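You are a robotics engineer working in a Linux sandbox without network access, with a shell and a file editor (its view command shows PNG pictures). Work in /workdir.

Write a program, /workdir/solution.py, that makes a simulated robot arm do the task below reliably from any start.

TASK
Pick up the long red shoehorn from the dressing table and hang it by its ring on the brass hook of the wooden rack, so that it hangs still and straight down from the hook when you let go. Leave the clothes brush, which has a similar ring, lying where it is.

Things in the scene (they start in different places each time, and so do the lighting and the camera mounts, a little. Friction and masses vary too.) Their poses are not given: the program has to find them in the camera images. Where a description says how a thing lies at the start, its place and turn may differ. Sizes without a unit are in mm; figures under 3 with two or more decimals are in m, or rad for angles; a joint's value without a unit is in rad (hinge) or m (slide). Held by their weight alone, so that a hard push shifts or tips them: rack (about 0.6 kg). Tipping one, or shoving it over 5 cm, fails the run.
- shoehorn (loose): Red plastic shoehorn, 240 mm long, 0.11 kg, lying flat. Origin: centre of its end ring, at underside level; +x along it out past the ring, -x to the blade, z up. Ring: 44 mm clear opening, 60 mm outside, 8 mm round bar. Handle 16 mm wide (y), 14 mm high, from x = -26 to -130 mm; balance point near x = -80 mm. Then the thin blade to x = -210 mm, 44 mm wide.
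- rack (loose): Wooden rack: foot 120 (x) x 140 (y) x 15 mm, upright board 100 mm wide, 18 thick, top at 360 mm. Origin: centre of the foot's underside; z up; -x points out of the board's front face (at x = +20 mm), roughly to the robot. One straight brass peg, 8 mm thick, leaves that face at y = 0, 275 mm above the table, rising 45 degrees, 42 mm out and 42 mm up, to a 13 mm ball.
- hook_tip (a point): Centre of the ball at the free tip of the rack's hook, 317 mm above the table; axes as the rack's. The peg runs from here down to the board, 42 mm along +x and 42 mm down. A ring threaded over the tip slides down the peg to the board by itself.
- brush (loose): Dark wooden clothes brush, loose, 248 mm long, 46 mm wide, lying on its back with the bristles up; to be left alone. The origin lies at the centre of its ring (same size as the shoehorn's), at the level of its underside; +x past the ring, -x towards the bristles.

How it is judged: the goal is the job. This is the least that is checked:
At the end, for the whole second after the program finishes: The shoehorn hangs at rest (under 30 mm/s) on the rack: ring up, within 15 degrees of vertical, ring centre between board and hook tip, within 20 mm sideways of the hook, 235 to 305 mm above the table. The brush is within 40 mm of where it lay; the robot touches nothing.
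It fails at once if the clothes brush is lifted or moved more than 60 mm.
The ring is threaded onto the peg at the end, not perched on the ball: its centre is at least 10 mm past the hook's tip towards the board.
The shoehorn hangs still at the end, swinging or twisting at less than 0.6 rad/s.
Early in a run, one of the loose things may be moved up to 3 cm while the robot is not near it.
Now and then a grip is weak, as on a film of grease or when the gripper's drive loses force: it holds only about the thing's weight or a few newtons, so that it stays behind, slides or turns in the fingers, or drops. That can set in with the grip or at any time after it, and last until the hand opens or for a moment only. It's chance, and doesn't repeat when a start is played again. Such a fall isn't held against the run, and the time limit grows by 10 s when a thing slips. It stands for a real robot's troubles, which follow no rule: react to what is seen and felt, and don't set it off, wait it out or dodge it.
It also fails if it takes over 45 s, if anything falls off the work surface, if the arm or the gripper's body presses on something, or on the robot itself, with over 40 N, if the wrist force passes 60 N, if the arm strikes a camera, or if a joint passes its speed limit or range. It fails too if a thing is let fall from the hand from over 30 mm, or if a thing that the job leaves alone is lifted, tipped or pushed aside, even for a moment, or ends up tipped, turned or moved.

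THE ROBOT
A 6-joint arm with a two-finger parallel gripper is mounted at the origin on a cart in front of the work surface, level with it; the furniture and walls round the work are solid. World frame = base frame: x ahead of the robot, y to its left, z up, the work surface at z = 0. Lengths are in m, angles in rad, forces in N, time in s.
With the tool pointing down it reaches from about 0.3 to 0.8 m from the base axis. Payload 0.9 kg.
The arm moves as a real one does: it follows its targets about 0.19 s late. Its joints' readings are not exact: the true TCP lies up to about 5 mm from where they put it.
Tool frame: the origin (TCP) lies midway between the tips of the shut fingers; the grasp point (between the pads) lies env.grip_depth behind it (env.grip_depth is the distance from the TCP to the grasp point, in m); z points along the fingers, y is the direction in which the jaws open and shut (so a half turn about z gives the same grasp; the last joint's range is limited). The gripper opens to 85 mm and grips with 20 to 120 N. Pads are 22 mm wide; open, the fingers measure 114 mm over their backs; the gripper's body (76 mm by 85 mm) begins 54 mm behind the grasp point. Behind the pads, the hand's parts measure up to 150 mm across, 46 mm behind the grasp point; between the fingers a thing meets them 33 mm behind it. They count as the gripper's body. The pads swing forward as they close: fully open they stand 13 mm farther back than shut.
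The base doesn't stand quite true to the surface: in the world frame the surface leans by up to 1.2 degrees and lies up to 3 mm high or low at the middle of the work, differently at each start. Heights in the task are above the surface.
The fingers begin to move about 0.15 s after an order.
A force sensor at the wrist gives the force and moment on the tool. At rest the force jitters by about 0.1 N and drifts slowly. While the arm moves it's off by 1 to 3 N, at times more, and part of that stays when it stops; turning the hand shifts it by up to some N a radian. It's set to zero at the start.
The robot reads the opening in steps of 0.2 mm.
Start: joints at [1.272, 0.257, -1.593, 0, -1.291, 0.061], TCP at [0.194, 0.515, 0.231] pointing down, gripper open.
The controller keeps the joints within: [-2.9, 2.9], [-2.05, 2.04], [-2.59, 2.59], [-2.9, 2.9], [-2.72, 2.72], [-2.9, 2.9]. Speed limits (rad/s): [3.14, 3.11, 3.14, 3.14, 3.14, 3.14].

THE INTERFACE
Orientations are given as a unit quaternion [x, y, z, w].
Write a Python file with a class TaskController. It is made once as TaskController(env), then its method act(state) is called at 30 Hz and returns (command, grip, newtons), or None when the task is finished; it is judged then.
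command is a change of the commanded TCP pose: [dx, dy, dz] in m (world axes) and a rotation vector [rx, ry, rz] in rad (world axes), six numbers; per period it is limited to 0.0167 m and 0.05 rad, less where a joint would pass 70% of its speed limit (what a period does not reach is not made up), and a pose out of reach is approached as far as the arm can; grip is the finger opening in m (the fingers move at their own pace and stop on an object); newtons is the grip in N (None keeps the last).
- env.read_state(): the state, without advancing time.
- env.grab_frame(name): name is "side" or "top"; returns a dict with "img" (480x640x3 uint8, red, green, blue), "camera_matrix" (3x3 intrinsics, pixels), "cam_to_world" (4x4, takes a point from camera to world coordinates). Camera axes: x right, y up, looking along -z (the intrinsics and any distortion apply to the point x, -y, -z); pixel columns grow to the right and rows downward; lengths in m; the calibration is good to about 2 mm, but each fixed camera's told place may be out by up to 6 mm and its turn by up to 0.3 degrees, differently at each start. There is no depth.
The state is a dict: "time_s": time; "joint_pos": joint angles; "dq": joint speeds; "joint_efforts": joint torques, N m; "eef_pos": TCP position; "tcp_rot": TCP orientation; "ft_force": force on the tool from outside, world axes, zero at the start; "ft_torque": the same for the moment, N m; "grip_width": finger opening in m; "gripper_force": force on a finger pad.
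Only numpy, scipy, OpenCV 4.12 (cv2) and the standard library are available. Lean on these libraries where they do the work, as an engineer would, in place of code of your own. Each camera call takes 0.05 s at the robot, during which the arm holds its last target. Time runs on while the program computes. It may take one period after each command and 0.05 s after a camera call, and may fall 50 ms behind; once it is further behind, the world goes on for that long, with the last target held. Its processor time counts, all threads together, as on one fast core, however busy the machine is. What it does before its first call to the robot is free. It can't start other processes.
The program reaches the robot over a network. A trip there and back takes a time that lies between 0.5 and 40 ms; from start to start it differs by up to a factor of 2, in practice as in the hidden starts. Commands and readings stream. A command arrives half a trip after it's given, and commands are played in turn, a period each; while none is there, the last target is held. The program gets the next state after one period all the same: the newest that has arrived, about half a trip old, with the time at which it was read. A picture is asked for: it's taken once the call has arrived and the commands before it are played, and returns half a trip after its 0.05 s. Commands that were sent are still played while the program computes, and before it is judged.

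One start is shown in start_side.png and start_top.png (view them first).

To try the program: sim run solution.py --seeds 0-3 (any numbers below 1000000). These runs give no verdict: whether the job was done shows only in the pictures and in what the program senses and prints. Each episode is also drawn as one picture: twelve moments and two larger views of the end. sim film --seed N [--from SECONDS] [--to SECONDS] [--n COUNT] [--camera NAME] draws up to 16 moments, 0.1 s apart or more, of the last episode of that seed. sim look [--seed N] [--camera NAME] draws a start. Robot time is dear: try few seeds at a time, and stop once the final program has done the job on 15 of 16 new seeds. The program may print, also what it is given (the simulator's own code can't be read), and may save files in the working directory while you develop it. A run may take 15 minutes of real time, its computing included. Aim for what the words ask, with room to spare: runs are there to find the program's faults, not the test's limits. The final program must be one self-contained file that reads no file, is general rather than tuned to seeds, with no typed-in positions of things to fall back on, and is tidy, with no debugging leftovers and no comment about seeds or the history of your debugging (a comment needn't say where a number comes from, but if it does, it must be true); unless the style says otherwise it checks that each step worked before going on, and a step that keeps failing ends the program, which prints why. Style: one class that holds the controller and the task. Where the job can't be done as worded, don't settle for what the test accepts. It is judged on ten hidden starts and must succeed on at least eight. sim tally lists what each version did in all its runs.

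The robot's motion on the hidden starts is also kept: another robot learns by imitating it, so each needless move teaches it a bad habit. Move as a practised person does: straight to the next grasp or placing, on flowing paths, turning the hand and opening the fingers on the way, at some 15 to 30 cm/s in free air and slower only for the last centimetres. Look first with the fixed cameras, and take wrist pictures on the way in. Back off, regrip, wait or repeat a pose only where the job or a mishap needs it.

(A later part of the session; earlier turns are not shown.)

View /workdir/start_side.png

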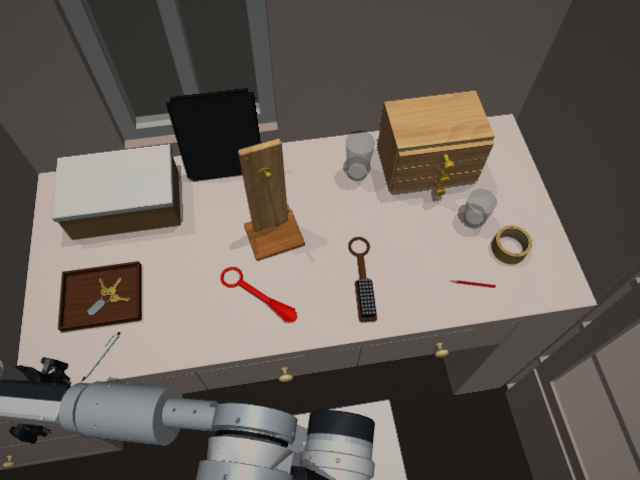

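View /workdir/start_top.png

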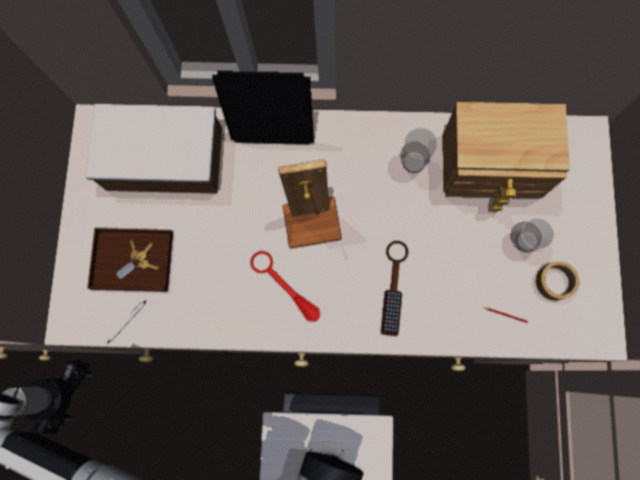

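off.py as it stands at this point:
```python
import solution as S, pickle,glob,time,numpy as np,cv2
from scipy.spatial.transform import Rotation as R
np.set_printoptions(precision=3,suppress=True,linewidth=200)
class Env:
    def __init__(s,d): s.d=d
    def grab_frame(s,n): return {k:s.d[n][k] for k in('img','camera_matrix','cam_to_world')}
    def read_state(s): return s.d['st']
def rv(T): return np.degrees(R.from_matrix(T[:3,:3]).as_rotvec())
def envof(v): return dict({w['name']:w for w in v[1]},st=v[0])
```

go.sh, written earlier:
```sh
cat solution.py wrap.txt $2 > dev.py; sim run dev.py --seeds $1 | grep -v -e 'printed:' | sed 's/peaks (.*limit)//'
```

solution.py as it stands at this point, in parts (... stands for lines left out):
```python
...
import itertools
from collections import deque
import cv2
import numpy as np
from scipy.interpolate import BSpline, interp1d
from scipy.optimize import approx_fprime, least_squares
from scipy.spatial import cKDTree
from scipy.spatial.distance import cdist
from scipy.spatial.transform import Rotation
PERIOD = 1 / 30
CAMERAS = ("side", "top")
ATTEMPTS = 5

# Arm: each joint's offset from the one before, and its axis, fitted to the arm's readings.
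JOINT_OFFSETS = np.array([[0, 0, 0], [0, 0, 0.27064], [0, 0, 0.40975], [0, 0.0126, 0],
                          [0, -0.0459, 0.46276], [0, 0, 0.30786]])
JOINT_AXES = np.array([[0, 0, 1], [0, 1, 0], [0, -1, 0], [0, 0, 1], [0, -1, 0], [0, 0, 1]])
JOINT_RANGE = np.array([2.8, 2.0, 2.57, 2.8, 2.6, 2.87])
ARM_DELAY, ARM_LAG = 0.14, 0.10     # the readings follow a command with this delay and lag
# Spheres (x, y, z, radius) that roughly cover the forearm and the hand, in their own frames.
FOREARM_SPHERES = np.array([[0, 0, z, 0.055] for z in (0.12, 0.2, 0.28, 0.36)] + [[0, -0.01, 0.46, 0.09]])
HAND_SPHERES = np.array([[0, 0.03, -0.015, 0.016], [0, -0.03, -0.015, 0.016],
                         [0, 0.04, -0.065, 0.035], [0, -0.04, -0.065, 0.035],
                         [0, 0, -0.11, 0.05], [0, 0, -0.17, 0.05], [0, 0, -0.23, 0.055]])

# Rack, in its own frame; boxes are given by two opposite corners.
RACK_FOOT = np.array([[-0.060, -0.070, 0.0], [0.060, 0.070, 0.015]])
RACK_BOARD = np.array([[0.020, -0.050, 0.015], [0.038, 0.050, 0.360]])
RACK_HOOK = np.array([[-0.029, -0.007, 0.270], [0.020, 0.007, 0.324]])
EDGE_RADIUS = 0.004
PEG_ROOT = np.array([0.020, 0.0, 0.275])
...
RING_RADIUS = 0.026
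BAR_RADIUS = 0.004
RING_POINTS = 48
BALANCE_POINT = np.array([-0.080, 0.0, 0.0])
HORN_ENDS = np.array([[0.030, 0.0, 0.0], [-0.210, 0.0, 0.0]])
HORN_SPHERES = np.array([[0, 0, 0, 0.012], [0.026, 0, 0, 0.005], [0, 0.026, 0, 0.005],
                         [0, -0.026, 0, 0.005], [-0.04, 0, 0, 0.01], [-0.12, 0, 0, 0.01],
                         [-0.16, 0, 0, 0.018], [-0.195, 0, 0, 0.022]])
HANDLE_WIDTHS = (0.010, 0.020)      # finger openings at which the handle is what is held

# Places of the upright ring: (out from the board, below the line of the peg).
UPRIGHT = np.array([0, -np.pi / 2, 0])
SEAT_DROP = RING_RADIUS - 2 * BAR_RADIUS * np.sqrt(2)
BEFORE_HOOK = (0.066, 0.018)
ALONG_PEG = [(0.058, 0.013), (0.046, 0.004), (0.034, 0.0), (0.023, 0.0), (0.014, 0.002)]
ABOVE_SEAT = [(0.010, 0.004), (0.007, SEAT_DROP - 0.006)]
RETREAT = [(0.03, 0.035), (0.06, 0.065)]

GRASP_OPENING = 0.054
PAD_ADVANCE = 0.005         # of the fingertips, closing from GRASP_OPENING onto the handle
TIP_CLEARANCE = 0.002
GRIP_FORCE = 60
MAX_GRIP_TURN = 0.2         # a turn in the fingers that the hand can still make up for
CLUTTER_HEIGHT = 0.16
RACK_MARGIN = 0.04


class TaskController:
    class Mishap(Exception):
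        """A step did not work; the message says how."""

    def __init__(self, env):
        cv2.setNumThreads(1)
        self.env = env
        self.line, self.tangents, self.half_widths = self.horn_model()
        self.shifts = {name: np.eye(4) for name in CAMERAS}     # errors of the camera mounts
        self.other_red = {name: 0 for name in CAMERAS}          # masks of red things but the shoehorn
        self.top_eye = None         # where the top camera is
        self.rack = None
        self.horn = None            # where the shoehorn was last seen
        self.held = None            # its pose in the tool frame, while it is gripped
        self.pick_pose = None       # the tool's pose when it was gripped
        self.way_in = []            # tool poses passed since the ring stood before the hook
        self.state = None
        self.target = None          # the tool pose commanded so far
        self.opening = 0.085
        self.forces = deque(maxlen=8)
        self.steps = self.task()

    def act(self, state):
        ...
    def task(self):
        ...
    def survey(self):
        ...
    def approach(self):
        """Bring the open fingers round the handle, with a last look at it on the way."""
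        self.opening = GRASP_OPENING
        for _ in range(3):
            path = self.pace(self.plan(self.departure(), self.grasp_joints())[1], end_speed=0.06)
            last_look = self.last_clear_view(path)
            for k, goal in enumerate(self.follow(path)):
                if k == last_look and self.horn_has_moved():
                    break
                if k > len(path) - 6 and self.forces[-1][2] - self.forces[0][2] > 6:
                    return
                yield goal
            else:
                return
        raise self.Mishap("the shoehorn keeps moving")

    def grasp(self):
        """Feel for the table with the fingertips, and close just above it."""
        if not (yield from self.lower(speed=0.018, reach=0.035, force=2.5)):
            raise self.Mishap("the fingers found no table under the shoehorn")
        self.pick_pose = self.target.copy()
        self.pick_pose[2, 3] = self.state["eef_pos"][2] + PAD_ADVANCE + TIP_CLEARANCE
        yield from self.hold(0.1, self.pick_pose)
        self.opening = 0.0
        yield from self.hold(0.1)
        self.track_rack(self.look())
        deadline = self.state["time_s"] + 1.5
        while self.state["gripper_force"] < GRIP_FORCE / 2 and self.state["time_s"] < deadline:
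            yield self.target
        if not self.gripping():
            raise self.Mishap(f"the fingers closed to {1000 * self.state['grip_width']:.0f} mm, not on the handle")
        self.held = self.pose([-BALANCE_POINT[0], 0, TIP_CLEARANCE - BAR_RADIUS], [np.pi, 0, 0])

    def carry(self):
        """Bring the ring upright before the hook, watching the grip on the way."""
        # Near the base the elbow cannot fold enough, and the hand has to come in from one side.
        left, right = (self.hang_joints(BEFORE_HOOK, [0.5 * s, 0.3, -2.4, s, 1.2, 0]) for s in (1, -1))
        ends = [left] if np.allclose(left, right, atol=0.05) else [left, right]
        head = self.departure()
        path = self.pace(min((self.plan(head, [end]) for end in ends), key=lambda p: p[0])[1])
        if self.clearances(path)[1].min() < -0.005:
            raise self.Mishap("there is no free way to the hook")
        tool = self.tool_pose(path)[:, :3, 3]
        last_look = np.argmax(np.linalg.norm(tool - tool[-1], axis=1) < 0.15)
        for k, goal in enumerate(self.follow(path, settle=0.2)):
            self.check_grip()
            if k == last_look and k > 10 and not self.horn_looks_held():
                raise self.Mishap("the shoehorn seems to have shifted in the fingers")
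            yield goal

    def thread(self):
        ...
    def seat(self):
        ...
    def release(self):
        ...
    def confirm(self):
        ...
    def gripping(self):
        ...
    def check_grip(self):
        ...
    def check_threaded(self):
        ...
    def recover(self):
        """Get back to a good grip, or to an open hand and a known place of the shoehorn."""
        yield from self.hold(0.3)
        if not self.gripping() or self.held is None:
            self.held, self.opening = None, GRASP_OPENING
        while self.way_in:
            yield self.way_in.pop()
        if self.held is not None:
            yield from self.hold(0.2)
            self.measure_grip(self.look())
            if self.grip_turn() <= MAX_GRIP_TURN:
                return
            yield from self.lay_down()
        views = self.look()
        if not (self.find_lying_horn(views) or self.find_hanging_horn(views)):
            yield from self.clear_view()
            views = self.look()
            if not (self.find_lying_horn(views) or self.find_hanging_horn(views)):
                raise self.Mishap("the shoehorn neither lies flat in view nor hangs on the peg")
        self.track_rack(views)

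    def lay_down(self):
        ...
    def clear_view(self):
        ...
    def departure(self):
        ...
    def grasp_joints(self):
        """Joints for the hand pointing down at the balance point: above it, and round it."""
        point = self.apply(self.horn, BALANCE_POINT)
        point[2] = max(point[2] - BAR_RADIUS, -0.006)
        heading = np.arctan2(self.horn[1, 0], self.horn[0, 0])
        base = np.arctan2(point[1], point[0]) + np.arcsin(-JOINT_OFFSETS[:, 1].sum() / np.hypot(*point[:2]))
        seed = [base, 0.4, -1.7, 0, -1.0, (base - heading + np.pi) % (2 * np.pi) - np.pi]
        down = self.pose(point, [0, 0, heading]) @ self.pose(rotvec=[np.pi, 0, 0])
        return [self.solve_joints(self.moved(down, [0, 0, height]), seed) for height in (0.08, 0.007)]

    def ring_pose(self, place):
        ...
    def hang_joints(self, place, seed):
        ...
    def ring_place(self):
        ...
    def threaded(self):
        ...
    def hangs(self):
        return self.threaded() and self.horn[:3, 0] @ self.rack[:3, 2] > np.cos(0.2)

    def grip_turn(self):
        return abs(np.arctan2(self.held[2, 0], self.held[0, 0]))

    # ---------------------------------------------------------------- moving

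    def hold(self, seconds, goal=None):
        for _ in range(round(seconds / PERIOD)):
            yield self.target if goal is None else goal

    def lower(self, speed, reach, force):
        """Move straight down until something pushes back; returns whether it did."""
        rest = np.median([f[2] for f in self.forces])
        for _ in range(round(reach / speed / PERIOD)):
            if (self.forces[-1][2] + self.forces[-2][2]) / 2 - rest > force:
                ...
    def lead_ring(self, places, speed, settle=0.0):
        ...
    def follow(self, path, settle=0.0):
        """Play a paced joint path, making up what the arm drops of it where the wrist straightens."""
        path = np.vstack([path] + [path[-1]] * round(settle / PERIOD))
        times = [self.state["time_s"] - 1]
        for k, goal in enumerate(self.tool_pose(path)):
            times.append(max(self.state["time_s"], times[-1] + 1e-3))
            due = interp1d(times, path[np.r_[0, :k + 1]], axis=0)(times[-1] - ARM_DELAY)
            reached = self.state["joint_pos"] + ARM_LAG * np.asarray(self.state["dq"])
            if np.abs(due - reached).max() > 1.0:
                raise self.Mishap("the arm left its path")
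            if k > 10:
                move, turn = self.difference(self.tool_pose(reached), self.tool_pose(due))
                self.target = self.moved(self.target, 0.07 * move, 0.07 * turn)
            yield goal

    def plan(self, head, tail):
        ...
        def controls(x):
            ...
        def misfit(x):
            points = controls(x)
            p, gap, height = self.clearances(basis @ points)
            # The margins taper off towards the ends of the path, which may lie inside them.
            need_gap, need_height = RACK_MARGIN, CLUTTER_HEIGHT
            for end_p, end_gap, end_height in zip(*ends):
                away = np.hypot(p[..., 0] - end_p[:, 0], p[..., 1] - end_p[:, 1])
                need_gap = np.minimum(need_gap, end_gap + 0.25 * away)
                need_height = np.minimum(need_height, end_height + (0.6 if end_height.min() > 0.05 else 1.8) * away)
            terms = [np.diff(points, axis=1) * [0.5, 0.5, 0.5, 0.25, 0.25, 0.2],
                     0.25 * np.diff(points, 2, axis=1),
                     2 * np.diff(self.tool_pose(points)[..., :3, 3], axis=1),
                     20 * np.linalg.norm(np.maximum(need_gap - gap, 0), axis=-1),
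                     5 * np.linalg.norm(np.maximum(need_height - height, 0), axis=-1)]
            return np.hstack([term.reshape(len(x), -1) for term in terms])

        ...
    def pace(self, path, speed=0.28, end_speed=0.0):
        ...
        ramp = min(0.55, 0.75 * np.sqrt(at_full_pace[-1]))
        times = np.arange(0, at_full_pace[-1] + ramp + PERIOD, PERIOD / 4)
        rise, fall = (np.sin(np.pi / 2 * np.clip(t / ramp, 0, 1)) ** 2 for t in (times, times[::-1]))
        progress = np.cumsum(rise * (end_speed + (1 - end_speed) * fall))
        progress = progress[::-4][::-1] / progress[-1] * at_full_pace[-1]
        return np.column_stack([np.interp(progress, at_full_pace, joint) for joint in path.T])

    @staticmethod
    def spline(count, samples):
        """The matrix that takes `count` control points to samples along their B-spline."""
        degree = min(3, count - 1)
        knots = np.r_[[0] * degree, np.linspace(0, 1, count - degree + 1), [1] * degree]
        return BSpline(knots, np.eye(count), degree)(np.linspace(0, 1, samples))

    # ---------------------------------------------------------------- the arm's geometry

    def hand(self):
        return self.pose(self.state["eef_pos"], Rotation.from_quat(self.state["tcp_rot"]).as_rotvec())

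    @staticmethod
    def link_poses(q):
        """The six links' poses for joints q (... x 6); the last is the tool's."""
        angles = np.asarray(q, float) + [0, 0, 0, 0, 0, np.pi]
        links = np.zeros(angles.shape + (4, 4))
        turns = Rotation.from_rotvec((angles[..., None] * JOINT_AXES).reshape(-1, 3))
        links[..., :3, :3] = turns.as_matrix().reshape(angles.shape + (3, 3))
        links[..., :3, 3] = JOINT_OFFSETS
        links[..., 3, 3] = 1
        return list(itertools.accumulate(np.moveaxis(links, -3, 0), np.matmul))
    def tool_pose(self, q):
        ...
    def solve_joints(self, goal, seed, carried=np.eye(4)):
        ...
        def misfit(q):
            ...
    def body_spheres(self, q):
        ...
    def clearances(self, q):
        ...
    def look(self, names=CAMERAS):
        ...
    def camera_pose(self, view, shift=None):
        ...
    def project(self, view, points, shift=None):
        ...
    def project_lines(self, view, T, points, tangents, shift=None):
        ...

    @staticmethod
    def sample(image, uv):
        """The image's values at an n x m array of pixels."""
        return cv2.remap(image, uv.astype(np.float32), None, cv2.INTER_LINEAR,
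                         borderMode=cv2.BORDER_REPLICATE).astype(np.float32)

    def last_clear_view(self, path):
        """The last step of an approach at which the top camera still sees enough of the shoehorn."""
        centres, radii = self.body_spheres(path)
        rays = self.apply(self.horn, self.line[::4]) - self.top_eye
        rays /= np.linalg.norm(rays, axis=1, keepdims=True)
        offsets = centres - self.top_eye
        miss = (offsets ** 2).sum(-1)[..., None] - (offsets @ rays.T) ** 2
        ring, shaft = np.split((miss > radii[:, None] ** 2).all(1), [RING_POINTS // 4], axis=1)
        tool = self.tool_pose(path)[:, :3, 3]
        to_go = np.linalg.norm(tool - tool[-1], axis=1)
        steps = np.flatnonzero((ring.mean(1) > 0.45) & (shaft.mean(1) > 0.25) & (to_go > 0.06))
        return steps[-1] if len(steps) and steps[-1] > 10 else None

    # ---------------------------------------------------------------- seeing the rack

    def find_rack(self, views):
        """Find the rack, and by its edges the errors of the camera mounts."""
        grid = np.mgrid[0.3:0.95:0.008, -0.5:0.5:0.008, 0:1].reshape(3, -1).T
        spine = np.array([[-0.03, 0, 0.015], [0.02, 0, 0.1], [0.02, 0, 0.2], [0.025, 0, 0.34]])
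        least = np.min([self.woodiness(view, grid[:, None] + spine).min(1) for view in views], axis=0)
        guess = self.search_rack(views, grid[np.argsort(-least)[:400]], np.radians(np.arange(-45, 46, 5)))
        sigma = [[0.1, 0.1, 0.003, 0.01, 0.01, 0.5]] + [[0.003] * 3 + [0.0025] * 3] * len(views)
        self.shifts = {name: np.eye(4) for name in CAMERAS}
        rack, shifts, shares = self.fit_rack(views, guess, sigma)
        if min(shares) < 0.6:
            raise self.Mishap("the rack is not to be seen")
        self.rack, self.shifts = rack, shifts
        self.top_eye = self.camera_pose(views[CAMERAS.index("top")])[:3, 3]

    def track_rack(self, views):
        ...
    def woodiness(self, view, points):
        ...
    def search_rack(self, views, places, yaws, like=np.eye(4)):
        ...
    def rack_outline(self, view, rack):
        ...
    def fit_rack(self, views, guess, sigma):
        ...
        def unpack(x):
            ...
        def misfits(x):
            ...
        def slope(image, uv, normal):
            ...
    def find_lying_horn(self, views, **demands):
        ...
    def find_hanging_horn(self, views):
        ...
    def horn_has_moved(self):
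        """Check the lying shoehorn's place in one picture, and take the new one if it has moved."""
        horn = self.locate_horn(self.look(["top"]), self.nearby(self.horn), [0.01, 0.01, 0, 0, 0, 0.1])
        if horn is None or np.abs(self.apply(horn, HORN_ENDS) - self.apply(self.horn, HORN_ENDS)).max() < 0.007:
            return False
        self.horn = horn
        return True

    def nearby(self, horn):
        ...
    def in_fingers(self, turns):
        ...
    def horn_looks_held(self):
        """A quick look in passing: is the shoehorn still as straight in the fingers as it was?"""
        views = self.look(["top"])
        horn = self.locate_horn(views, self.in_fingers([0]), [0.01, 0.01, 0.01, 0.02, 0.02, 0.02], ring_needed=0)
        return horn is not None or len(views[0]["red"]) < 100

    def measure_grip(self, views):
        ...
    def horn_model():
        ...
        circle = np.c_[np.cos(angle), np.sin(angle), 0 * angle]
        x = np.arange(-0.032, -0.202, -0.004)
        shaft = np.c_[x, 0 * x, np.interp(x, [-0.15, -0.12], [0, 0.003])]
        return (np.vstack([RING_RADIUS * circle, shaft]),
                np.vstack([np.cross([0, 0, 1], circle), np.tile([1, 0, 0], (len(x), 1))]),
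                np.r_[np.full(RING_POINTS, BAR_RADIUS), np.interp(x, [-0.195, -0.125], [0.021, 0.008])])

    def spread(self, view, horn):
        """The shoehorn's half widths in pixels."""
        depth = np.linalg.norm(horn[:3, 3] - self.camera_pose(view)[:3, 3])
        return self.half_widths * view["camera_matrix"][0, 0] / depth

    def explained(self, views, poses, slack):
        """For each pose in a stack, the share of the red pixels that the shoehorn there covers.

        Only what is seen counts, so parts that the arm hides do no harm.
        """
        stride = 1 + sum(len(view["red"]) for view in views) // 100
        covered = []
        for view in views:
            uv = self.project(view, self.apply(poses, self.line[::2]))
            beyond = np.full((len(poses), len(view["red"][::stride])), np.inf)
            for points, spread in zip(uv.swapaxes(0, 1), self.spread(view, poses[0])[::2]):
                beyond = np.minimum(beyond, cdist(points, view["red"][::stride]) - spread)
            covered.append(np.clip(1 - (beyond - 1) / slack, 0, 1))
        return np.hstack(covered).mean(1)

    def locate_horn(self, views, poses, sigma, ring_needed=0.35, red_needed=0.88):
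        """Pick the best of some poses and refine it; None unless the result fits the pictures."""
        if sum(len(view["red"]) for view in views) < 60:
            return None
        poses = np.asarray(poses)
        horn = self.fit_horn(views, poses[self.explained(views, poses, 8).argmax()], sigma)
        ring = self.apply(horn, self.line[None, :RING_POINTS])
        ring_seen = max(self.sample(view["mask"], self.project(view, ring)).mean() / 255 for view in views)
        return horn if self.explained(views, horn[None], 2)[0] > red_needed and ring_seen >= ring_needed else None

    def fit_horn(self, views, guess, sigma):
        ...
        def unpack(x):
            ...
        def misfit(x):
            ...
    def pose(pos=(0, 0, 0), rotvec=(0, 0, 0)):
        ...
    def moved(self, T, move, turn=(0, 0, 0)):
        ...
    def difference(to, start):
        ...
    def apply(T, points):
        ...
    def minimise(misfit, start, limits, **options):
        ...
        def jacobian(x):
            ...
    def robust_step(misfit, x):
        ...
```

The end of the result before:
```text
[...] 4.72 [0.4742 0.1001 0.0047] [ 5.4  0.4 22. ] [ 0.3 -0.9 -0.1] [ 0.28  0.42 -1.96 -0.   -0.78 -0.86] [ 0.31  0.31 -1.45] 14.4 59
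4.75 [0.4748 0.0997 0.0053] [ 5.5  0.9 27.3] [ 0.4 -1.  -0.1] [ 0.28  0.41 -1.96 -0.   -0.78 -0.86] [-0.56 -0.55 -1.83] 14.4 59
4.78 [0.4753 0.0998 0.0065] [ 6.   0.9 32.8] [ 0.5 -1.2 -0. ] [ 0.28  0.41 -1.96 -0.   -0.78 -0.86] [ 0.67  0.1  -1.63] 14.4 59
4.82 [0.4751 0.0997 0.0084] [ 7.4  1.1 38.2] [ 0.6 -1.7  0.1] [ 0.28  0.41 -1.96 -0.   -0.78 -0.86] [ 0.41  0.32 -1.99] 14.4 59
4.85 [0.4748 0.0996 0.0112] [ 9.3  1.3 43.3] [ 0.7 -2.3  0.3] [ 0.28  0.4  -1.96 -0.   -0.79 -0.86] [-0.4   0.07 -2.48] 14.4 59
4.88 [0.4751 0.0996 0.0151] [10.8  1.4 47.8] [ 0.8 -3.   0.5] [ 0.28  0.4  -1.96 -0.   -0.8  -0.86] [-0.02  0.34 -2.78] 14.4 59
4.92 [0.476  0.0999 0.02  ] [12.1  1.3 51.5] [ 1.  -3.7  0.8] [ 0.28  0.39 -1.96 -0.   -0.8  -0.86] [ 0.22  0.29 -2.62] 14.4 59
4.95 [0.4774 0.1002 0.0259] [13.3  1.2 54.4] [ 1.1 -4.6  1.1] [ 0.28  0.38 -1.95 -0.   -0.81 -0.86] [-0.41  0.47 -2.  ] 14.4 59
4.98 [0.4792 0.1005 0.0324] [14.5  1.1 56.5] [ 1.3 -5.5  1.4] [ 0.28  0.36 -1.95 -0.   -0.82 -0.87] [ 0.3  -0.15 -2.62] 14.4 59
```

```bash
cd /workdir; cat > ident.py <<'E'
from off import *
import itertools
c=S.TaskController(None)
def jac(q):
    L=c.link_poses(q);p=L[5][:3,3]
    ax=np.array([l[:3,:3]@a for l,a in zip(L,S.JOINT_AXES)]);o=np.array([l[:3,3] for l in L])
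    return L[5],np.vstack([np.cross(ax,p-o).T,ax.T])
def sim(q,cmds,lam,w,n):
    out=[];W=np.r_[1,1,1,w,w,w]
    for u in cmds:
        T,J=jac(q);G=c.moved(T,u[:3],u[3:]);q0=q
        for i in range(n):
            if i: T,J=jac(q)
            e=np.r_[c.difference(G,T)]*W;J=J*W[:,None]
            q=q+J.T@np.linalg.solve(J@J.T+lam**2*np.eye(6),e)
        q=q0+(q-q0)/max(1,np.abs(q-q0).max()/(0.7*3.14/30))
        out.append(q)
    return np.array(out)
runs=[]
for f in sorted(glob.glob('logs/*.pk')):
    L=pickle.load(open(f,'rb'))['log'][:-1]
    q=np.array([l[0]['joint_pos'] for l in L]);dq=np.array([l[0]['dq'] for l in L]);t=np.array([l[0]['time_s'] for l in L])
    k0=[k for k,l in enumerate(L) if l[1][1]==0][0]
    if f[5:12]=='1523534': continue
    k1=min(len(L),k0+110)
    # commanded joints at the grasp
    runs.append((f,c.solve_joints(L[k0][2],q[k0]),[l[1][0] for l in L[k0+1:k1]],t[k0+1:k1],(q+.1*dq)[k0+1:k1]))
def err(p):
    o=[]
    for f,q0,u,t,qm in runs:
        s=sim(q0,u,*p);d=np.array([np.interp(t-.14,t,j) for j in s.T]).T
        o.append(np.sqrt(((d-qm)[:,3]**2).mean()))
    return np.array(o)
if __name__=='__main__':
    print([r[0] for r in runs])
    res=[]
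    for p in itertools.product((.003,.01,.02,.05,.1),(.3,1),(1,3,8)):
        e=err(p);print(p,e.mean().round(3),e,flush=True)
E
export OMP_NUM_THREADS=1 OPENBLAS_NUM_THREADS=1; time python3 ident.py
```

```text
['logs/1018601.pk', 'logs/1039902.pk', 'logs/1127982.pk', 'logs/1193410.pk', 'logs/1196893.pk', 'logs/1238852.pk', 'logs/1413695.pk', 'logs/1686181.pk']
(0.003, 0.3, 1) 0.282 [0.1   0.039 0.893 0.043 0.024 0.103 1.033 0.02 ]
(0.003, 0.3, 3) 0.271 [0.036 0.004 0.876 0.061 1.067 0.056 0.018 0.055]
(0.003, 0.3, 8) 0.483 [0.036 0.007 0.876 0.061 1.067 0.703 0.018 1.097]
(0.003, 1, 1) 0.306 [0.099 0.127 0.894 0.042 0.024 0.211 1.031 0.021]
(0.003, 1, 3) 0.483 [0.036 0.007 0.876 0.061 1.067 0.703 0.018 1.097]
(0.003, 1, 8) 0.484 [0.036 0.011 0.876 0.061 1.067 0.703 0.018 1.097]
(0.01, 0.3, 1) 0.185 [0.685 0.022 0.142 0.468 0.022 0.076 0.046 0.017]
(0.01, 0.3, 3) 0.2 [0.742 0.004 0.141 0.563 0.035 0.062 0.018 0.032]
(0.01, 0.3, 8) 0.205 [0.036 0.004 0.875 0.585 0.025 0.064 0.018 0.037]
(0.01, 1, 1) 0.078 [0.1   0.025 0.289 0.042 0.024 0.052 0.069 0.02 ]
(0.01, 1, 3) 0.206 [0.036 0.004 0.876 0.58  0.036 0.061 0.018 0.041]
(0.01, 1, 8) 0.27 [0.036 0.005 0.876 0.061 1.067 0.055 0.018 0.044]
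(0.02, 0.3, 1) 0.173 [0.617 0.023 0.152 0.371 0.014 0.134 0.056 0.017]
(0.02, 0.3, 3) 0.194 [0.711 0.004 0.155 0.537 0.033 0.066 0.021 0.026]
(0.02, 0.3, 8) 0.2 [0.738 0.005 0.15  0.563 0.033 0.062 0.018 0.03 ]
(0.02, 1, 1) 0.183 [0.655 0.024 0.155 0.457 0.023 0.079 0.05  0.019]
(0.02, 1, 3) 0.201 [0.753 0.004 0.14  0.561 0.037 0.061 0.018 0.033]
(0.02, 1, 8) 0.206 [0.036 0.004 0.877 0.584 0.029 0.063 0.018 0.037]
(0.05, 0.3, 1) 0.166 [0.393 0.042 0.181 0.196 0.024 0.339 0.107 0.047]
(0.05, 0.3, 3) 0.181 [0.642 0.007 0.165 0.412 0.03  0.125 0.043 0.025]
(0.05, 0.3, 8) 0.191 [0.7   0.005 0.157 0.509 0.031 0.075 0.025 0.023]
(0.05, 1, 1) 0.174 [0.575 0.028 0.176 0.326 0.018 0.17  0.07  0.026]
(0.05, 1, 3) 0.192 [0.7   0.005 0.161 0.517 0.034 0.072 0.023 0.024]
(0.05, 1, 8) 0.198 [0.726 0.005 0.157 0.555 0.034 0.062 0.019 0.029]
(0.1, 0.3, 1) 0.256 [0.255 0.08  0.366 0.167 0.06  0.766 0.212 0.142]
(0.1, 0.3, 3) 0.175 [0.479 0.02  0.185 0.258 0.016 0.293 0.096 0.051]
(0.1, 0.3, 8) 0.18 [0.626 0.008 0.169 0.39  0.031 0.141 0.048 0.028]
(0.1, 1, 1) 0.177 [0.412 0.046 0.216 0.216 0.009 0.342 0.115 0.056]
(0.1, 1, 3) 0.183 [0.644 0.007 0.173 0.411 0.033 0.126 0.043 0.026]
(0.1, 1, 8) 0.191 [0.698 0.005 0.161 0.508 0.033 0.076 0.024 0.024]

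real	0m44.897s
user	0m44.395s
sys	0m0.408s
```

```bash
cd /workdir; cat > ident2.py <<'E'
from ident import *
from multiprocessing import Pool
R2=[]
for f in sorted(glob.glob('logs/*.pk')):
    L=pickle.load(open(f,'rb'))['log'][:-1]
    if f[5:12]=='1523534': continue
    q=np.array([l[0]['joint_pos'] for l in L]);dq=np.array([l[0]['dq'] for l in L]);t=np.array([l[0]['time_s'] for l in L])
    k0=[k for k,l in enumerate(L) if l[1][1]==0][0];k1=min(len(L),k0+125)
    T=c.tool_pose(q[0])
    for l in L[:k0+1]: T=c.moved(T,l[1][0][:3],l[1][0][3:])
    R2.append((f,c.solve_joints(T,q[k0]),[l[1][0] for l in L[k0+1:k1]],t[k0+1:k1],(q+.1*dq)[k0+1:k1]))
runs[:]=R2
P=list(itertools.product((.01,.02,.03,.05,.1),(.2,.5,1),(2,4,8,20)))
for p,e in sorted(zip(P,Pool(4).map(err,P)),key=lambda a:a[1].mean())[:16]: print(p,e.mean().round(3),e)
E
export OMP_NUM_THREADS=1 OPENBLAS_NUM_THREADS=1; time python3 ident2.py
```

```text
(0.01, 0.2, 20) 0.129 [0.791 0.005 0.126 0.022 0.024 0.035 0.019 0.01 ]
(0.02, 0.5, 20) 0.129 [0.797 0.005 0.127 0.022 0.024 0.03  0.019 0.01 ]
(0.01, 0.5, 4) 0.13 [0.78  0.005 0.134 0.023 0.024 0.042 0.019 0.01 ]
(0.01, 1, 2) 0.131 [0.791 0.004 0.139 0.024 0.024 0.036 0.02  0.01 ]
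(0.02, 1, 8) 0.131 [0.775 0.005 0.151 0.022 0.024 0.044 0.019 0.01 ]
(0.03, 1, 20) 0.132 [0.796 0.005 0.141 0.022 0.024 0.035 0.019 0.01 ]
(0.01, 1, 8) 0.144 [0.021 0.005 1.042 0.021 0.024 0.009 0.019 0.011]
(0.01, 0.5, 20) 0.144 [0.021 0.005 1.042 0.021 0.024 0.012 0.019 0.01 ]
(0.01, 1, 20) 0.145 [0.021 0.006 1.042 0.021 0.024 0.011 0.019 0.012]
(0.05, 0.2, 2) 0.179 [0.53  0.021 0.183 0.287 0.008 0.267 0.085 0.047]
(0.1, 0.5, 2) 0.184 [0.547 0.019 0.202 0.296 0.013 0.263 0.086 0.048]
(0.1, 0.2, 8) 0.188 [0.583 0.01  0.203 0.338 0.024 0.221 0.076 0.045]
(0.03, 0.2, 2) 0.189 [0.661 0.009 0.189 0.414 0.02  0.147 0.05  0.027]
(0.05, 0.2, 4) 0.191 [0.654 0.008 0.195 0.408 0.023 0.153 0.053 0.03 ]
(0.1, 1, 2) 0.192 [0.636 0.012 0.209 0.373 0.022 0.187 0.062 0.035]
(0.1, 0.2, 4) 0.192 [0.453 0.026 0.2   0.242 0.009 0.414 0.121 0.073]

real	0m57.941s
user	3m20.145s
sys	0m0.980s
```

```bash
cd /workdir; python3 - <<'E'
s=open('solution.py').read()
s=s.replace("""            p, gap, height = self.clearances(basis @ points)
""","""            path = basis @ points
            p, gap, height = self.clearances(path)
            # Where the wrist straightens, joints 4 and 6 line up and must not turn against each other.
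            straight = np.exp(-((path[:, 1:, 4] + path[:, :-1, 4]) / 2 / STRAIGHT_WRIST) ** 2)
""")
s=s.replace("""                     20 * np.linalg.norm(np.maximum(need_gap""","""                     W_NULL * straight * np.diff(path[..., 3] - path[..., 5], axis=1),
                     W_Q4 * straight * path[:, 1:, 3],
                     20 * np.linalg.norm(np.maximum(need_gap""")
s=s.replace("CLUTTER_HEIGHT = 0.16\n","CLUTTER_HEIGHT = 0.16\nSTRAIGHT_WRIST = 0.2\nW_NULL = 0\nW_Q4 = 0\n")
open('solution.py','w').write(s)
E
cat > cross.py <<'E'
from off import *
import itertools,sys
from multiprocessing import Pool
c0=S.TaskController(None)
def jac(q):
    L=c0.link_poses(q);p=L[5][:3,3]
    ax=np.array([l[:3,:3]@a for l,a in zip(L,S.JOINT_AXES)]);o=np.array([l[:3,3] for l in L])
    return L[5],np.vstack([np.cross(ax,p-o).T,ax.T])
def step(q,u,lam,w,n):
    W=np.r_[1,1,1,w,w,w];T,J=jac(q);G=c0.moved(T,u[:3],u[3:]);q0=q
    for i in range(n):
        if i: T,J=jac(q)
        e=np.r_[c0.difference(G,T)]*W;J=J*W[:,None]
        if np.abs(e).max()<1e-6: break
        q=q+J.T@np.linalg.solve(J@J.T+lam**2*np.eye(6),e)
    return q0+(q-q0)/max(1,np.abs(q-q0).max()/(0.7*3.14/30))
def scene(seed):
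    r=np.random.default_rng(seed);c=S.TaskController(None)
    c.rack=c.pose([r.uniform(.54,.72),r.uniform(-.13,.16),0],[0,0,r.uniform(-.26,.26)])
    while 1:
        c.horn=c.pose([r.uniform(.4,.59),r.uniform(-.4,.38),.004],[0,0,r.uniform(-np.pi,np.pi)])@c.pose([.08,0,0])
        p=c.apply(np.linalg.inv(c.rack)@c.horn,c.line)
        if np.hypot(p[:,0],p[:,1]).min()>.135: return c
def carry_path(c):
    g=c.grasp_joints()[1];c.target=c.tool_pose(g);c.state=dict(joint_pos=g);c.held=c.pose([.08,0,-.002],[np.pi,0,0])
    l,r=(c.hang_joints(S.BEFORE_HOOK,[.5*s,.3,-2.4,s,1.2,0]) for s in(1,-1))
    return c.pace(min((c.plan(c.departure(),[e]) for e in ([l] if np.allclose(l,r,atol=.05) else [l,r])),key=lambda p:p[0])[1])
MODELS=[(.01,1,8),(.02,1,8),(.01,.5,4)]
def one(a):
    seed,(S.W_NULL,S.W_Q4)=a
    c=scene(seed);p=carry_path(c);T=c.tool_pose(p);U=[np.r_[c.difference(b,a)] for a,b in zip(T,T[1:])];o=[]
    for m,e in itertools.product(MODELS,(0.0007,-0.0007,.004,-.004)):
        q=p[0]+[0,0,0,e,0,0]
        for u in U: q=step(q,u,*m)
        o.append([np.abs(q-p[-1]).max(),np.linalg.norm(c.tool_pose(q)[:3,3]-T[-1,:3,3])])
    return np.array(o),len(p)/30,c.clearances(p)[1].min()
if __name__=='__main__':
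  for w in eval(sys.argv[1]):
    r=Pool(4).map(one,[(s,w) for s in range(32)]);o=np.array([a[0] for a in r]).reshape(-1,3,2,2,2)
    print(w,'fail[model,err]',(o[...,0]>.5).mean((0,3)).ravel(),'pos err mm 50/90/max',np.percentile(o[...,1][o[...,0]<.5]*1e3,[50,90,100]),'T',np.mean([a[1] for a in r]).round(2),'gap',min(a[2] for a in r).round(3),flush=True)
E
export OMP_NUM_THREADS=1 OPENBLAS_NUM_THREADS=1; time python3 cross.py "[(0,0),(5,0),(5,1),(0,1)]"
```

```text
(0, 0) fail[model,err] [0.    0.031 0.    0.    0.    0.   ] pos err mm 50/90/max [ 0.379  1.967 19.886] T 3.11 gap 0.001
(5, 0) fail[model,err] [0.    0.016 0.    0.    0.    0.   ] pos err mm 50/90/max [ 0.386  1.935 12.036] T 3.13 gap 0.001
(5, 1) fail[model,err] [0.    0.016 0.    0.    0.    0.   ] pos err mm 50/90/max [0.375 1.922 9.525] T 3.16 gap 0.001
(0, 1) fail[model,err] [0.    0.031 0.    0.    0.    0.   ] pos err mm 50/90/max [0.37  1.89  9.011] T 3.11 gap 0.001

real	1m14.480s
user	4m12.845s
sys	0m3.890s
```

```bash
cd /workdir; cat > t4.py <<'E'
from off import *
tiles=[]
for f in sorted(glob.glob('logs/*.pk')):
    d=pickle.load(open(f,'rb'));e=Env(envof(d['views'][0]));c=S.TaskController(e);c.survey()
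    v=[v for v in d['views'][1:] if len(v[1])==2][0];e.d=envof(v);vs=c.look()
    cen,rad=c.body_spheres(v[0]['joint_pos'])
    rays=c.apply(c.horn,c.line[::4])-c.top_eye;rays/=np.linalg.norm(rays,axis=1,keepdims=True);o=cen-c.top_eye
    miss=(o**2).sum(-1)[:,None]-(o@rays.T)**2
    print(f,[len(w['red']) for w in vs],c.explained(vs,c.horn[None],2),[(miss>(k*rad[:,None])**2).all(0).mean().round(2) for k in(1,.8,.7)],c.apply(c.horn,S.BALANCE_POINT)-v[0]['eef_pos'])
E
python3 t4.py
```

```text
logs/1018601.pk [474, 581] [0.84] [np.float64(0.26), np.float64(0.52), np.float64(0.61)] [-0.001 -0.003  0.002]
logs/1039902.pk [45, 476] [0.743] [np.float64(0.39), np.float64(0.57), np.float64(0.78)] [-0.014 -0.004  0.006]
logs/1127982.pk [257, 0] [0.785] [np.float64(0.0), np.float64(0.0), np.float64(0.0)] [-0.017  0.011  0.009]
logs/1193410.pk [0, 630] [1.] [np.float64(0.57), np.float64(0.7), np.float64(0.74)] [0.002 0.001 0.002]
logs/1196893.pk [277, 447] [1.] [np.float64(0.22), np.float64(0.26), np.float64(0.26)] [ 0.003 -0.     0.008]
logs/1238852.pk [295, 233] [0.989] [np.float64(0.35), np.float64(0.57), np.float64(0.61)] [ 0.003 -0.002  0.011]
logs/1413695.pk [375, 330] [0.] [np.float64(1.0), np.float64(1.0), np.float64(1.0)] [-0.087 -0.138 -0.234]
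logs/1523534.pk [424, 503] [1.] [np.float64(0.09), np.float64(0.17), np.float64(0.26)] [-0.    -0.001  0.008]
logs/1686181.pk [363, 435] [1.] [np.float64(0.04), np.float64(0.35), np.float64(0.43)] [ 0.001 -0.002  0.007]
```

```bash
cd /workdir; python3 - <<'E'
import re
s=open('solution.py').read()
def rep(a,b):
    global s
    assert s.count(a)==1,(s.count(a),a); s=s.replace(a,b)
def cut(a,b):
    global s
    i=s.index(a);j=s.index(b,i);s=s[:i]+s[j:]
rep("STRAIGHT_WRIST = 0.2\nW_NULL = 0\nW_Q4 = 0\n","")
rep("ARM_DELAY, ARM_LAG","STRAIGHT_WRIST = 0.2                # joint 5 within this of zero lines joints 4 and 6 up\nARM_DELAY, ARM_LAG") if 0 else None
rep("# Spheres (x, y, z, radius) that","STRAIGHT_WRIST = 0.2                # joint 5 within this of zero lines up joints 4 and 6\n# Spheres (x, y, z, radius) that")
rep("W_NULL * straight","5 * straight")
rep("                     W_Q4 * straight * path[:, 1:, 3],\n","")
rep("# Where the wrist straightens, joints 4 and 6 line up and must not turn against each other.","# Where the wrist is straight, joints 4 and 6 should not turn against each other.")
cut("    def last_clear_view","    # ---------------------------------------------------------------- seeing the rack")
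rep("        self.top_eye = None         # where the top camera is\n","")
rep("""        self.top_eye = self.camera_pose(views[CAMERAS.index("top")])[:3, 3]\n""","")
rep("FOREARM_SPHERES = np.array([[0, 0, z, 0.055] for z in (0.12, 0.2, 0.28, 0.36)] + [[0, -0.01, 0.46, 0.09]])","FOREARM_SPHERES = np.array([[0, 0, 0.26, 0.06], [0, 0, 0.36, 0.06], [0, -0.01, 0.46, 0.09]])")
rep("last_look = self.last_clear_view(path)","last_look = self.step_within(path, 0.05)")
rep("if k == last_look and self.horn_has_moved():","if k == last_look and k > 10 and self.horn_has_moved():")
rep("""        tool = self.tool_pose(path)[:, :3, 3]
        last_look = np.argmax(np.linalg.norm(tool - tool[-1], axis=1) < 0.15)
""","""        last_look = self.step_within(path, 0.15)
""")
rep('''    @staticmethod
    def spline(''','''    def step_within(self, path, distance):
        """The first step of a path at which the tool is within a distance of its end."""
        tool = self.tool_pose(path)[:, :3, 3]
        return np.argmax(np.linalg.norm(tool - tool[-1], axis=1) < distance)

    @staticmethod
    def spline(''')
rep('''        """Check the lying shoehorn's place in one picture, and take the new one if it has moved."""
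        horn = self.locate_horn(self.look(["top"]), self.nearby(self.horn), [0.01, 0.01, 0, 0, 0, 0.1])
''','''        """Check the lying shoehorn's place by what shows round the hand; take the new one if it moved."""
        views = self.look()
        if self.red_count(views) < FEWEST_RED or self.explained(views, self.horn[None], 2)[0] > 0.96:
            return False
        horn = self.locate_horn(views, self.nearby(self.horn), [0.01, 0.01, 0, 0, 0, 0.1], ring_needed=0)
''')
rep("return horn is not None or len(views[0][\"red\"]) < 100","return horn is not None or self.red_count(views) < 2 * FEWEST_RED")
rep("stride = 1 + sum(len(view[\"red\"]) for view in views) // 100","stride = 1 + self.red_count(views) // 100")
rep("if sum(len(view[\"red\"]) for view in views) < 60:","if self.red_count(views) < FEWEST_RED:")
rep("    def spread(self",'''    @staticmethod
    def red_count(views):
        return sum(len(view["red"]) for view in views)

    def spread(self''')
rep("HANDLE_WIDTHS = (","FEWEST_RED = 60                     # pixels; fewer say nothing about the shoehorn's pose\nHANDLE_WIDTHS = (")
# touch-down and closing
rep("speed=0.018, reach=0.035, force=2.5","speed=0.013, reach=0.03, force=2")
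rep("for height in (0.08, 0.007)","for height in (0.08, 0.006)")
rep("""        yield from self.hold(0.1, self.pick_pose)
        self.opening = 0.0
        yield from self.hold(0.1)
""","""        yield self.pick_pose
        yield from self.hold(0.27)
        self.opening = 0.0
        yield self.target
""")
rep("""    def hold(self, seconds, goal=None):
        for _ in range(round(seconds / PERIOD)):
            yield self.target if goal is None else goal
""","""    def hold(self, seconds):
        for _ in range(round(seconds / PERIOD)):
            yield self.target
""")
rep("PAD_ADVANCE = 0.005 ","PAD_ADVANCE = 0.0055")
# follow
rep('''        """Play a paced joint path, making up what the arm drops of it where the wrist straightens."""''','''        """Play a paced joint path, and make up what the arm drops of it as the wrist passes straight.

        That is done only afterwards: beforehand, the least correction would swing joint 4 round.
        """''')
rep("""        times = [self.state["time_s"] - 1]
""","""        times = [self.state["time_s"] - 1]
        passes_straight = (path[:, 4] * np.sign(path[-1, 4])).min() < STRAIGHT_WRIST
""")
rep("max() > 1.0:","max() > 0.7:")
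rep("            if k > 10:\n","            if passes_straight and reached[4] * np.sign(path[-1, 4]) > 2 * STRAIGHT_WRIST:\n")
rep("""        yield from self.hold(0.3)
        if not self.gripping() or""","""        yield from self.hold(0.4)
        if np.linalg.norm(self.difference(self.target, self.hand())[1]) > 0.02:
            self.target = self.hand()
        if not self.gripping() or""")
rep("""                need_height = np.minimum(need_height, end_height + (0.6 if end_height.min() > 0.05 else 1.8) * away)
""","""                climb = 1.8 if end_height.min() < 0.05 else 0.6
                need_height = np.minimum(need_height, end_height + climb * away)
""")
open('solution.py','w').write(s)
E
cat > t5.py <<'E'
from off import *
for f in sorted(glob.glob('logs/*.pk')):
    d=pickle.load(open(f,'rb'));e=Env(envof(d['views'][0]));c=S.TaskController(e);c.survey();h0=c.horn
    v=[v for v in d['views'][1:] if len(v[1])==2][0];e.d=envof(v)
    t=time.time();m=c.horn_has_moved();h1=c.horn;print(f,m,(c.apply(c.horn,S.BALANCE_POINT)-v[0]['eef_pos'])*1e3,round(time.time()-t,3),end=' ')
    r=np.random.default_rng(0);o=[]
    for k in range(20):
        a=r.uniform(0,7);c.horn=h1@c.pose([-.08,0,0])@c.pose([.03*np.cos(a),.03*np.sin(a),0],[0,0,r.uniform(-.2,.2)])@c.pose([.08,0,0]);c.horn_has_moved()
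        o.append(np.abs(c.apply(np.linalg.inv(h1)@c.horn,S.BALANCE_POINT)-S.BALANCE_POINT)[:2])
    print('worst after 3cm',np.max(o,0)*1e3)
E
export OMP_NUM_THREADS=1 OPENBLAS_NUM_THREADS=1; python3 t5.py; sh go.sh 1,4,6,9,10,13 | grep -v drawn
```

```text
logs/1018601.pk True [ -9.794 -21.119   2.581] 0.091 worst after 3cm [0.057 0.027]
logs/1039902.pk True [2.257 0.722 5.979] 0.041 worst after 3cm [0.019 0.015]
logs/1127982.pk True [ 1.55  -3.954  9.133] 0.038 worst after 3cm [0.025 0.07 ]
logs/1193410.pk False [2.154 1.032 1.553] 0.016 worst after 3cm [0.816 0.04 ]
logs/1196893.pk False [ 2.62  -0.424  8.167] 0.012 worst after 3cm [0.451 0.457]
logs/1238852.pk False [ 2.784 -1.867 10.772] 0.009 worst after 3cm [0.063 0.513]
logs/1413695.pk False [ -87.128 -137.793 -233.779] 0.05 worst after 3cm [29.412 29.995]
logs/1523534.pk False [-0.126 -1.423  8.012] 0.016 worst after 3cm [7.394 0.339]
logs/1686181.pk False [ 0.895 -1.643  7.117] 0.015 worst after 3cm [0.064 0.222]
seed 1: ran (18.24 s, 0.13 s of it while the program computed)
  : {'wrist_N': 14.14, 'joint_speed': 0.45}
    4.2 MOVED [ -8.4 -18.8   0.1] | 6.1 lower True 6.7 | 10.5 held [78.8 -1.   1.7] turn 0.9 ring [62.7 19.   2.6] | 12.5 held [75.7 -2.8  1.4] turn 2.0 ring [15.1  6.6  2.5] | 14.2 lower True 6.5
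    HANGS [ 4.3 14.1 -0.3] tilt 0.3 swing p-p 0.14 deg LOG 1018601 end 16.1 rack [558.5  53.7]
seed 4: ran (15.86 s, 0.12 s of it while the program computed)
  : {'wrist_N': 19.27, 'joint_speed': 0.44}
    3.9 lower True 5.7 | 8.6 held [77.4 -4.1 -1.9] turn 0.8 ring [66.6 24.8  7.1] | 10.4 held [76.6 -4.1 -2.8] turn 0.8 ring [15.5  5.3 -0.7] | 11.9 lower True 4.9
    HANGS [ 4.2 12.4 -1.7] tilt -1.2 swing p-p 0.31 deg LOG 1193410 end 13.8 rack [590.9 -29.1]
seed 6: ran (15.27 s, 0.17 s of it while the program computed)
  : {'wrist_N': 20.71, 'joint_speed': 0.43}
    4.2 lower True 11.5 | 8.1 held [77.7 -3.2  2.7] turn 0.2 ring [62.2 17.9  4.2] | 9.8 held [78.6 -2.7  2.3] turn 0.7 ring [14.5  2.5 -0.3] | 11.4 lower True 4.8
    HANGS [ 4.  14.2 -0.3] tilt 0.4 swing p-p 0.09 deg LOG 1196893 end 13.2 rack [618.1  14.5]
seed 9: ran (17.34 s, 0.19 s of it while the program computed)
  : {'wrist_N': 17.54, 'joint_speed': 0.41}
    3.3 MOVED [-12.9  20.2   0.1] | 5.7 lower True 14.6 | 10.1 held [93.7 -7.2  2.1] turn 1.3 ring [62.2  1.9  5. ] | 11.9 held [92.1 -6.8  2.2] turn 0.9 ring [13.8  4.2 -1. ] | 13.4 lower True 4.8
    HANGS [ 4.3 13.7 -0.3] tilt 0.2 swing p-p 0.46 deg LOG 1051314 end 15.2 rack [635.2  98. ]
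seed 10: ran (16.77 s, 0.17 s of it while the program computed)
  : {'wrist_N': 19.74, 'joint_speed': 0.51}
    5.3 lower True 12.6 | 5.8 RACKMOVED [-13.8  10.1  -0. ] | 9.5 held [91.3 -3.9 -1.4] turn 1.0 ring [66.2  9.7  4. ] | 11.3 held [92.2 -5.7 -2.6] turn 0.8 ring [15.3  2.6  3.2] | 12.9 lower True 4.6
    HANGS [ 5.  12.9 -0.3] tilt 1.9 swing p-p 0.44 deg LOG 1091695 end 14.8 rack [597.1 -99.7]
seed 13: ran (17.28 s, 0.18 s of it while the program computed)
  : {'wrist_N': 19.32, 'joint_speed': 0.44}
    5.5 lower True 13.6 | 6.0 RACKMOVED [ 14.2 -20.4   0.1] | 10.0 held [88.8 -2.4 -2.3] turn 0.4 ring [66.8 11.9  2.7] | 11.8 held [86.4 -2.9 -1.9] turn 0.2 ring [14.   5.7  1.4] | 13.3 lower True 5.1
    HANGS [ 4.7 13.9 -0.1] tilt 0.7 swing p-p 0.06 deg LOG 992708 end 15.1 rack [718.6 118.9]
6 run
```

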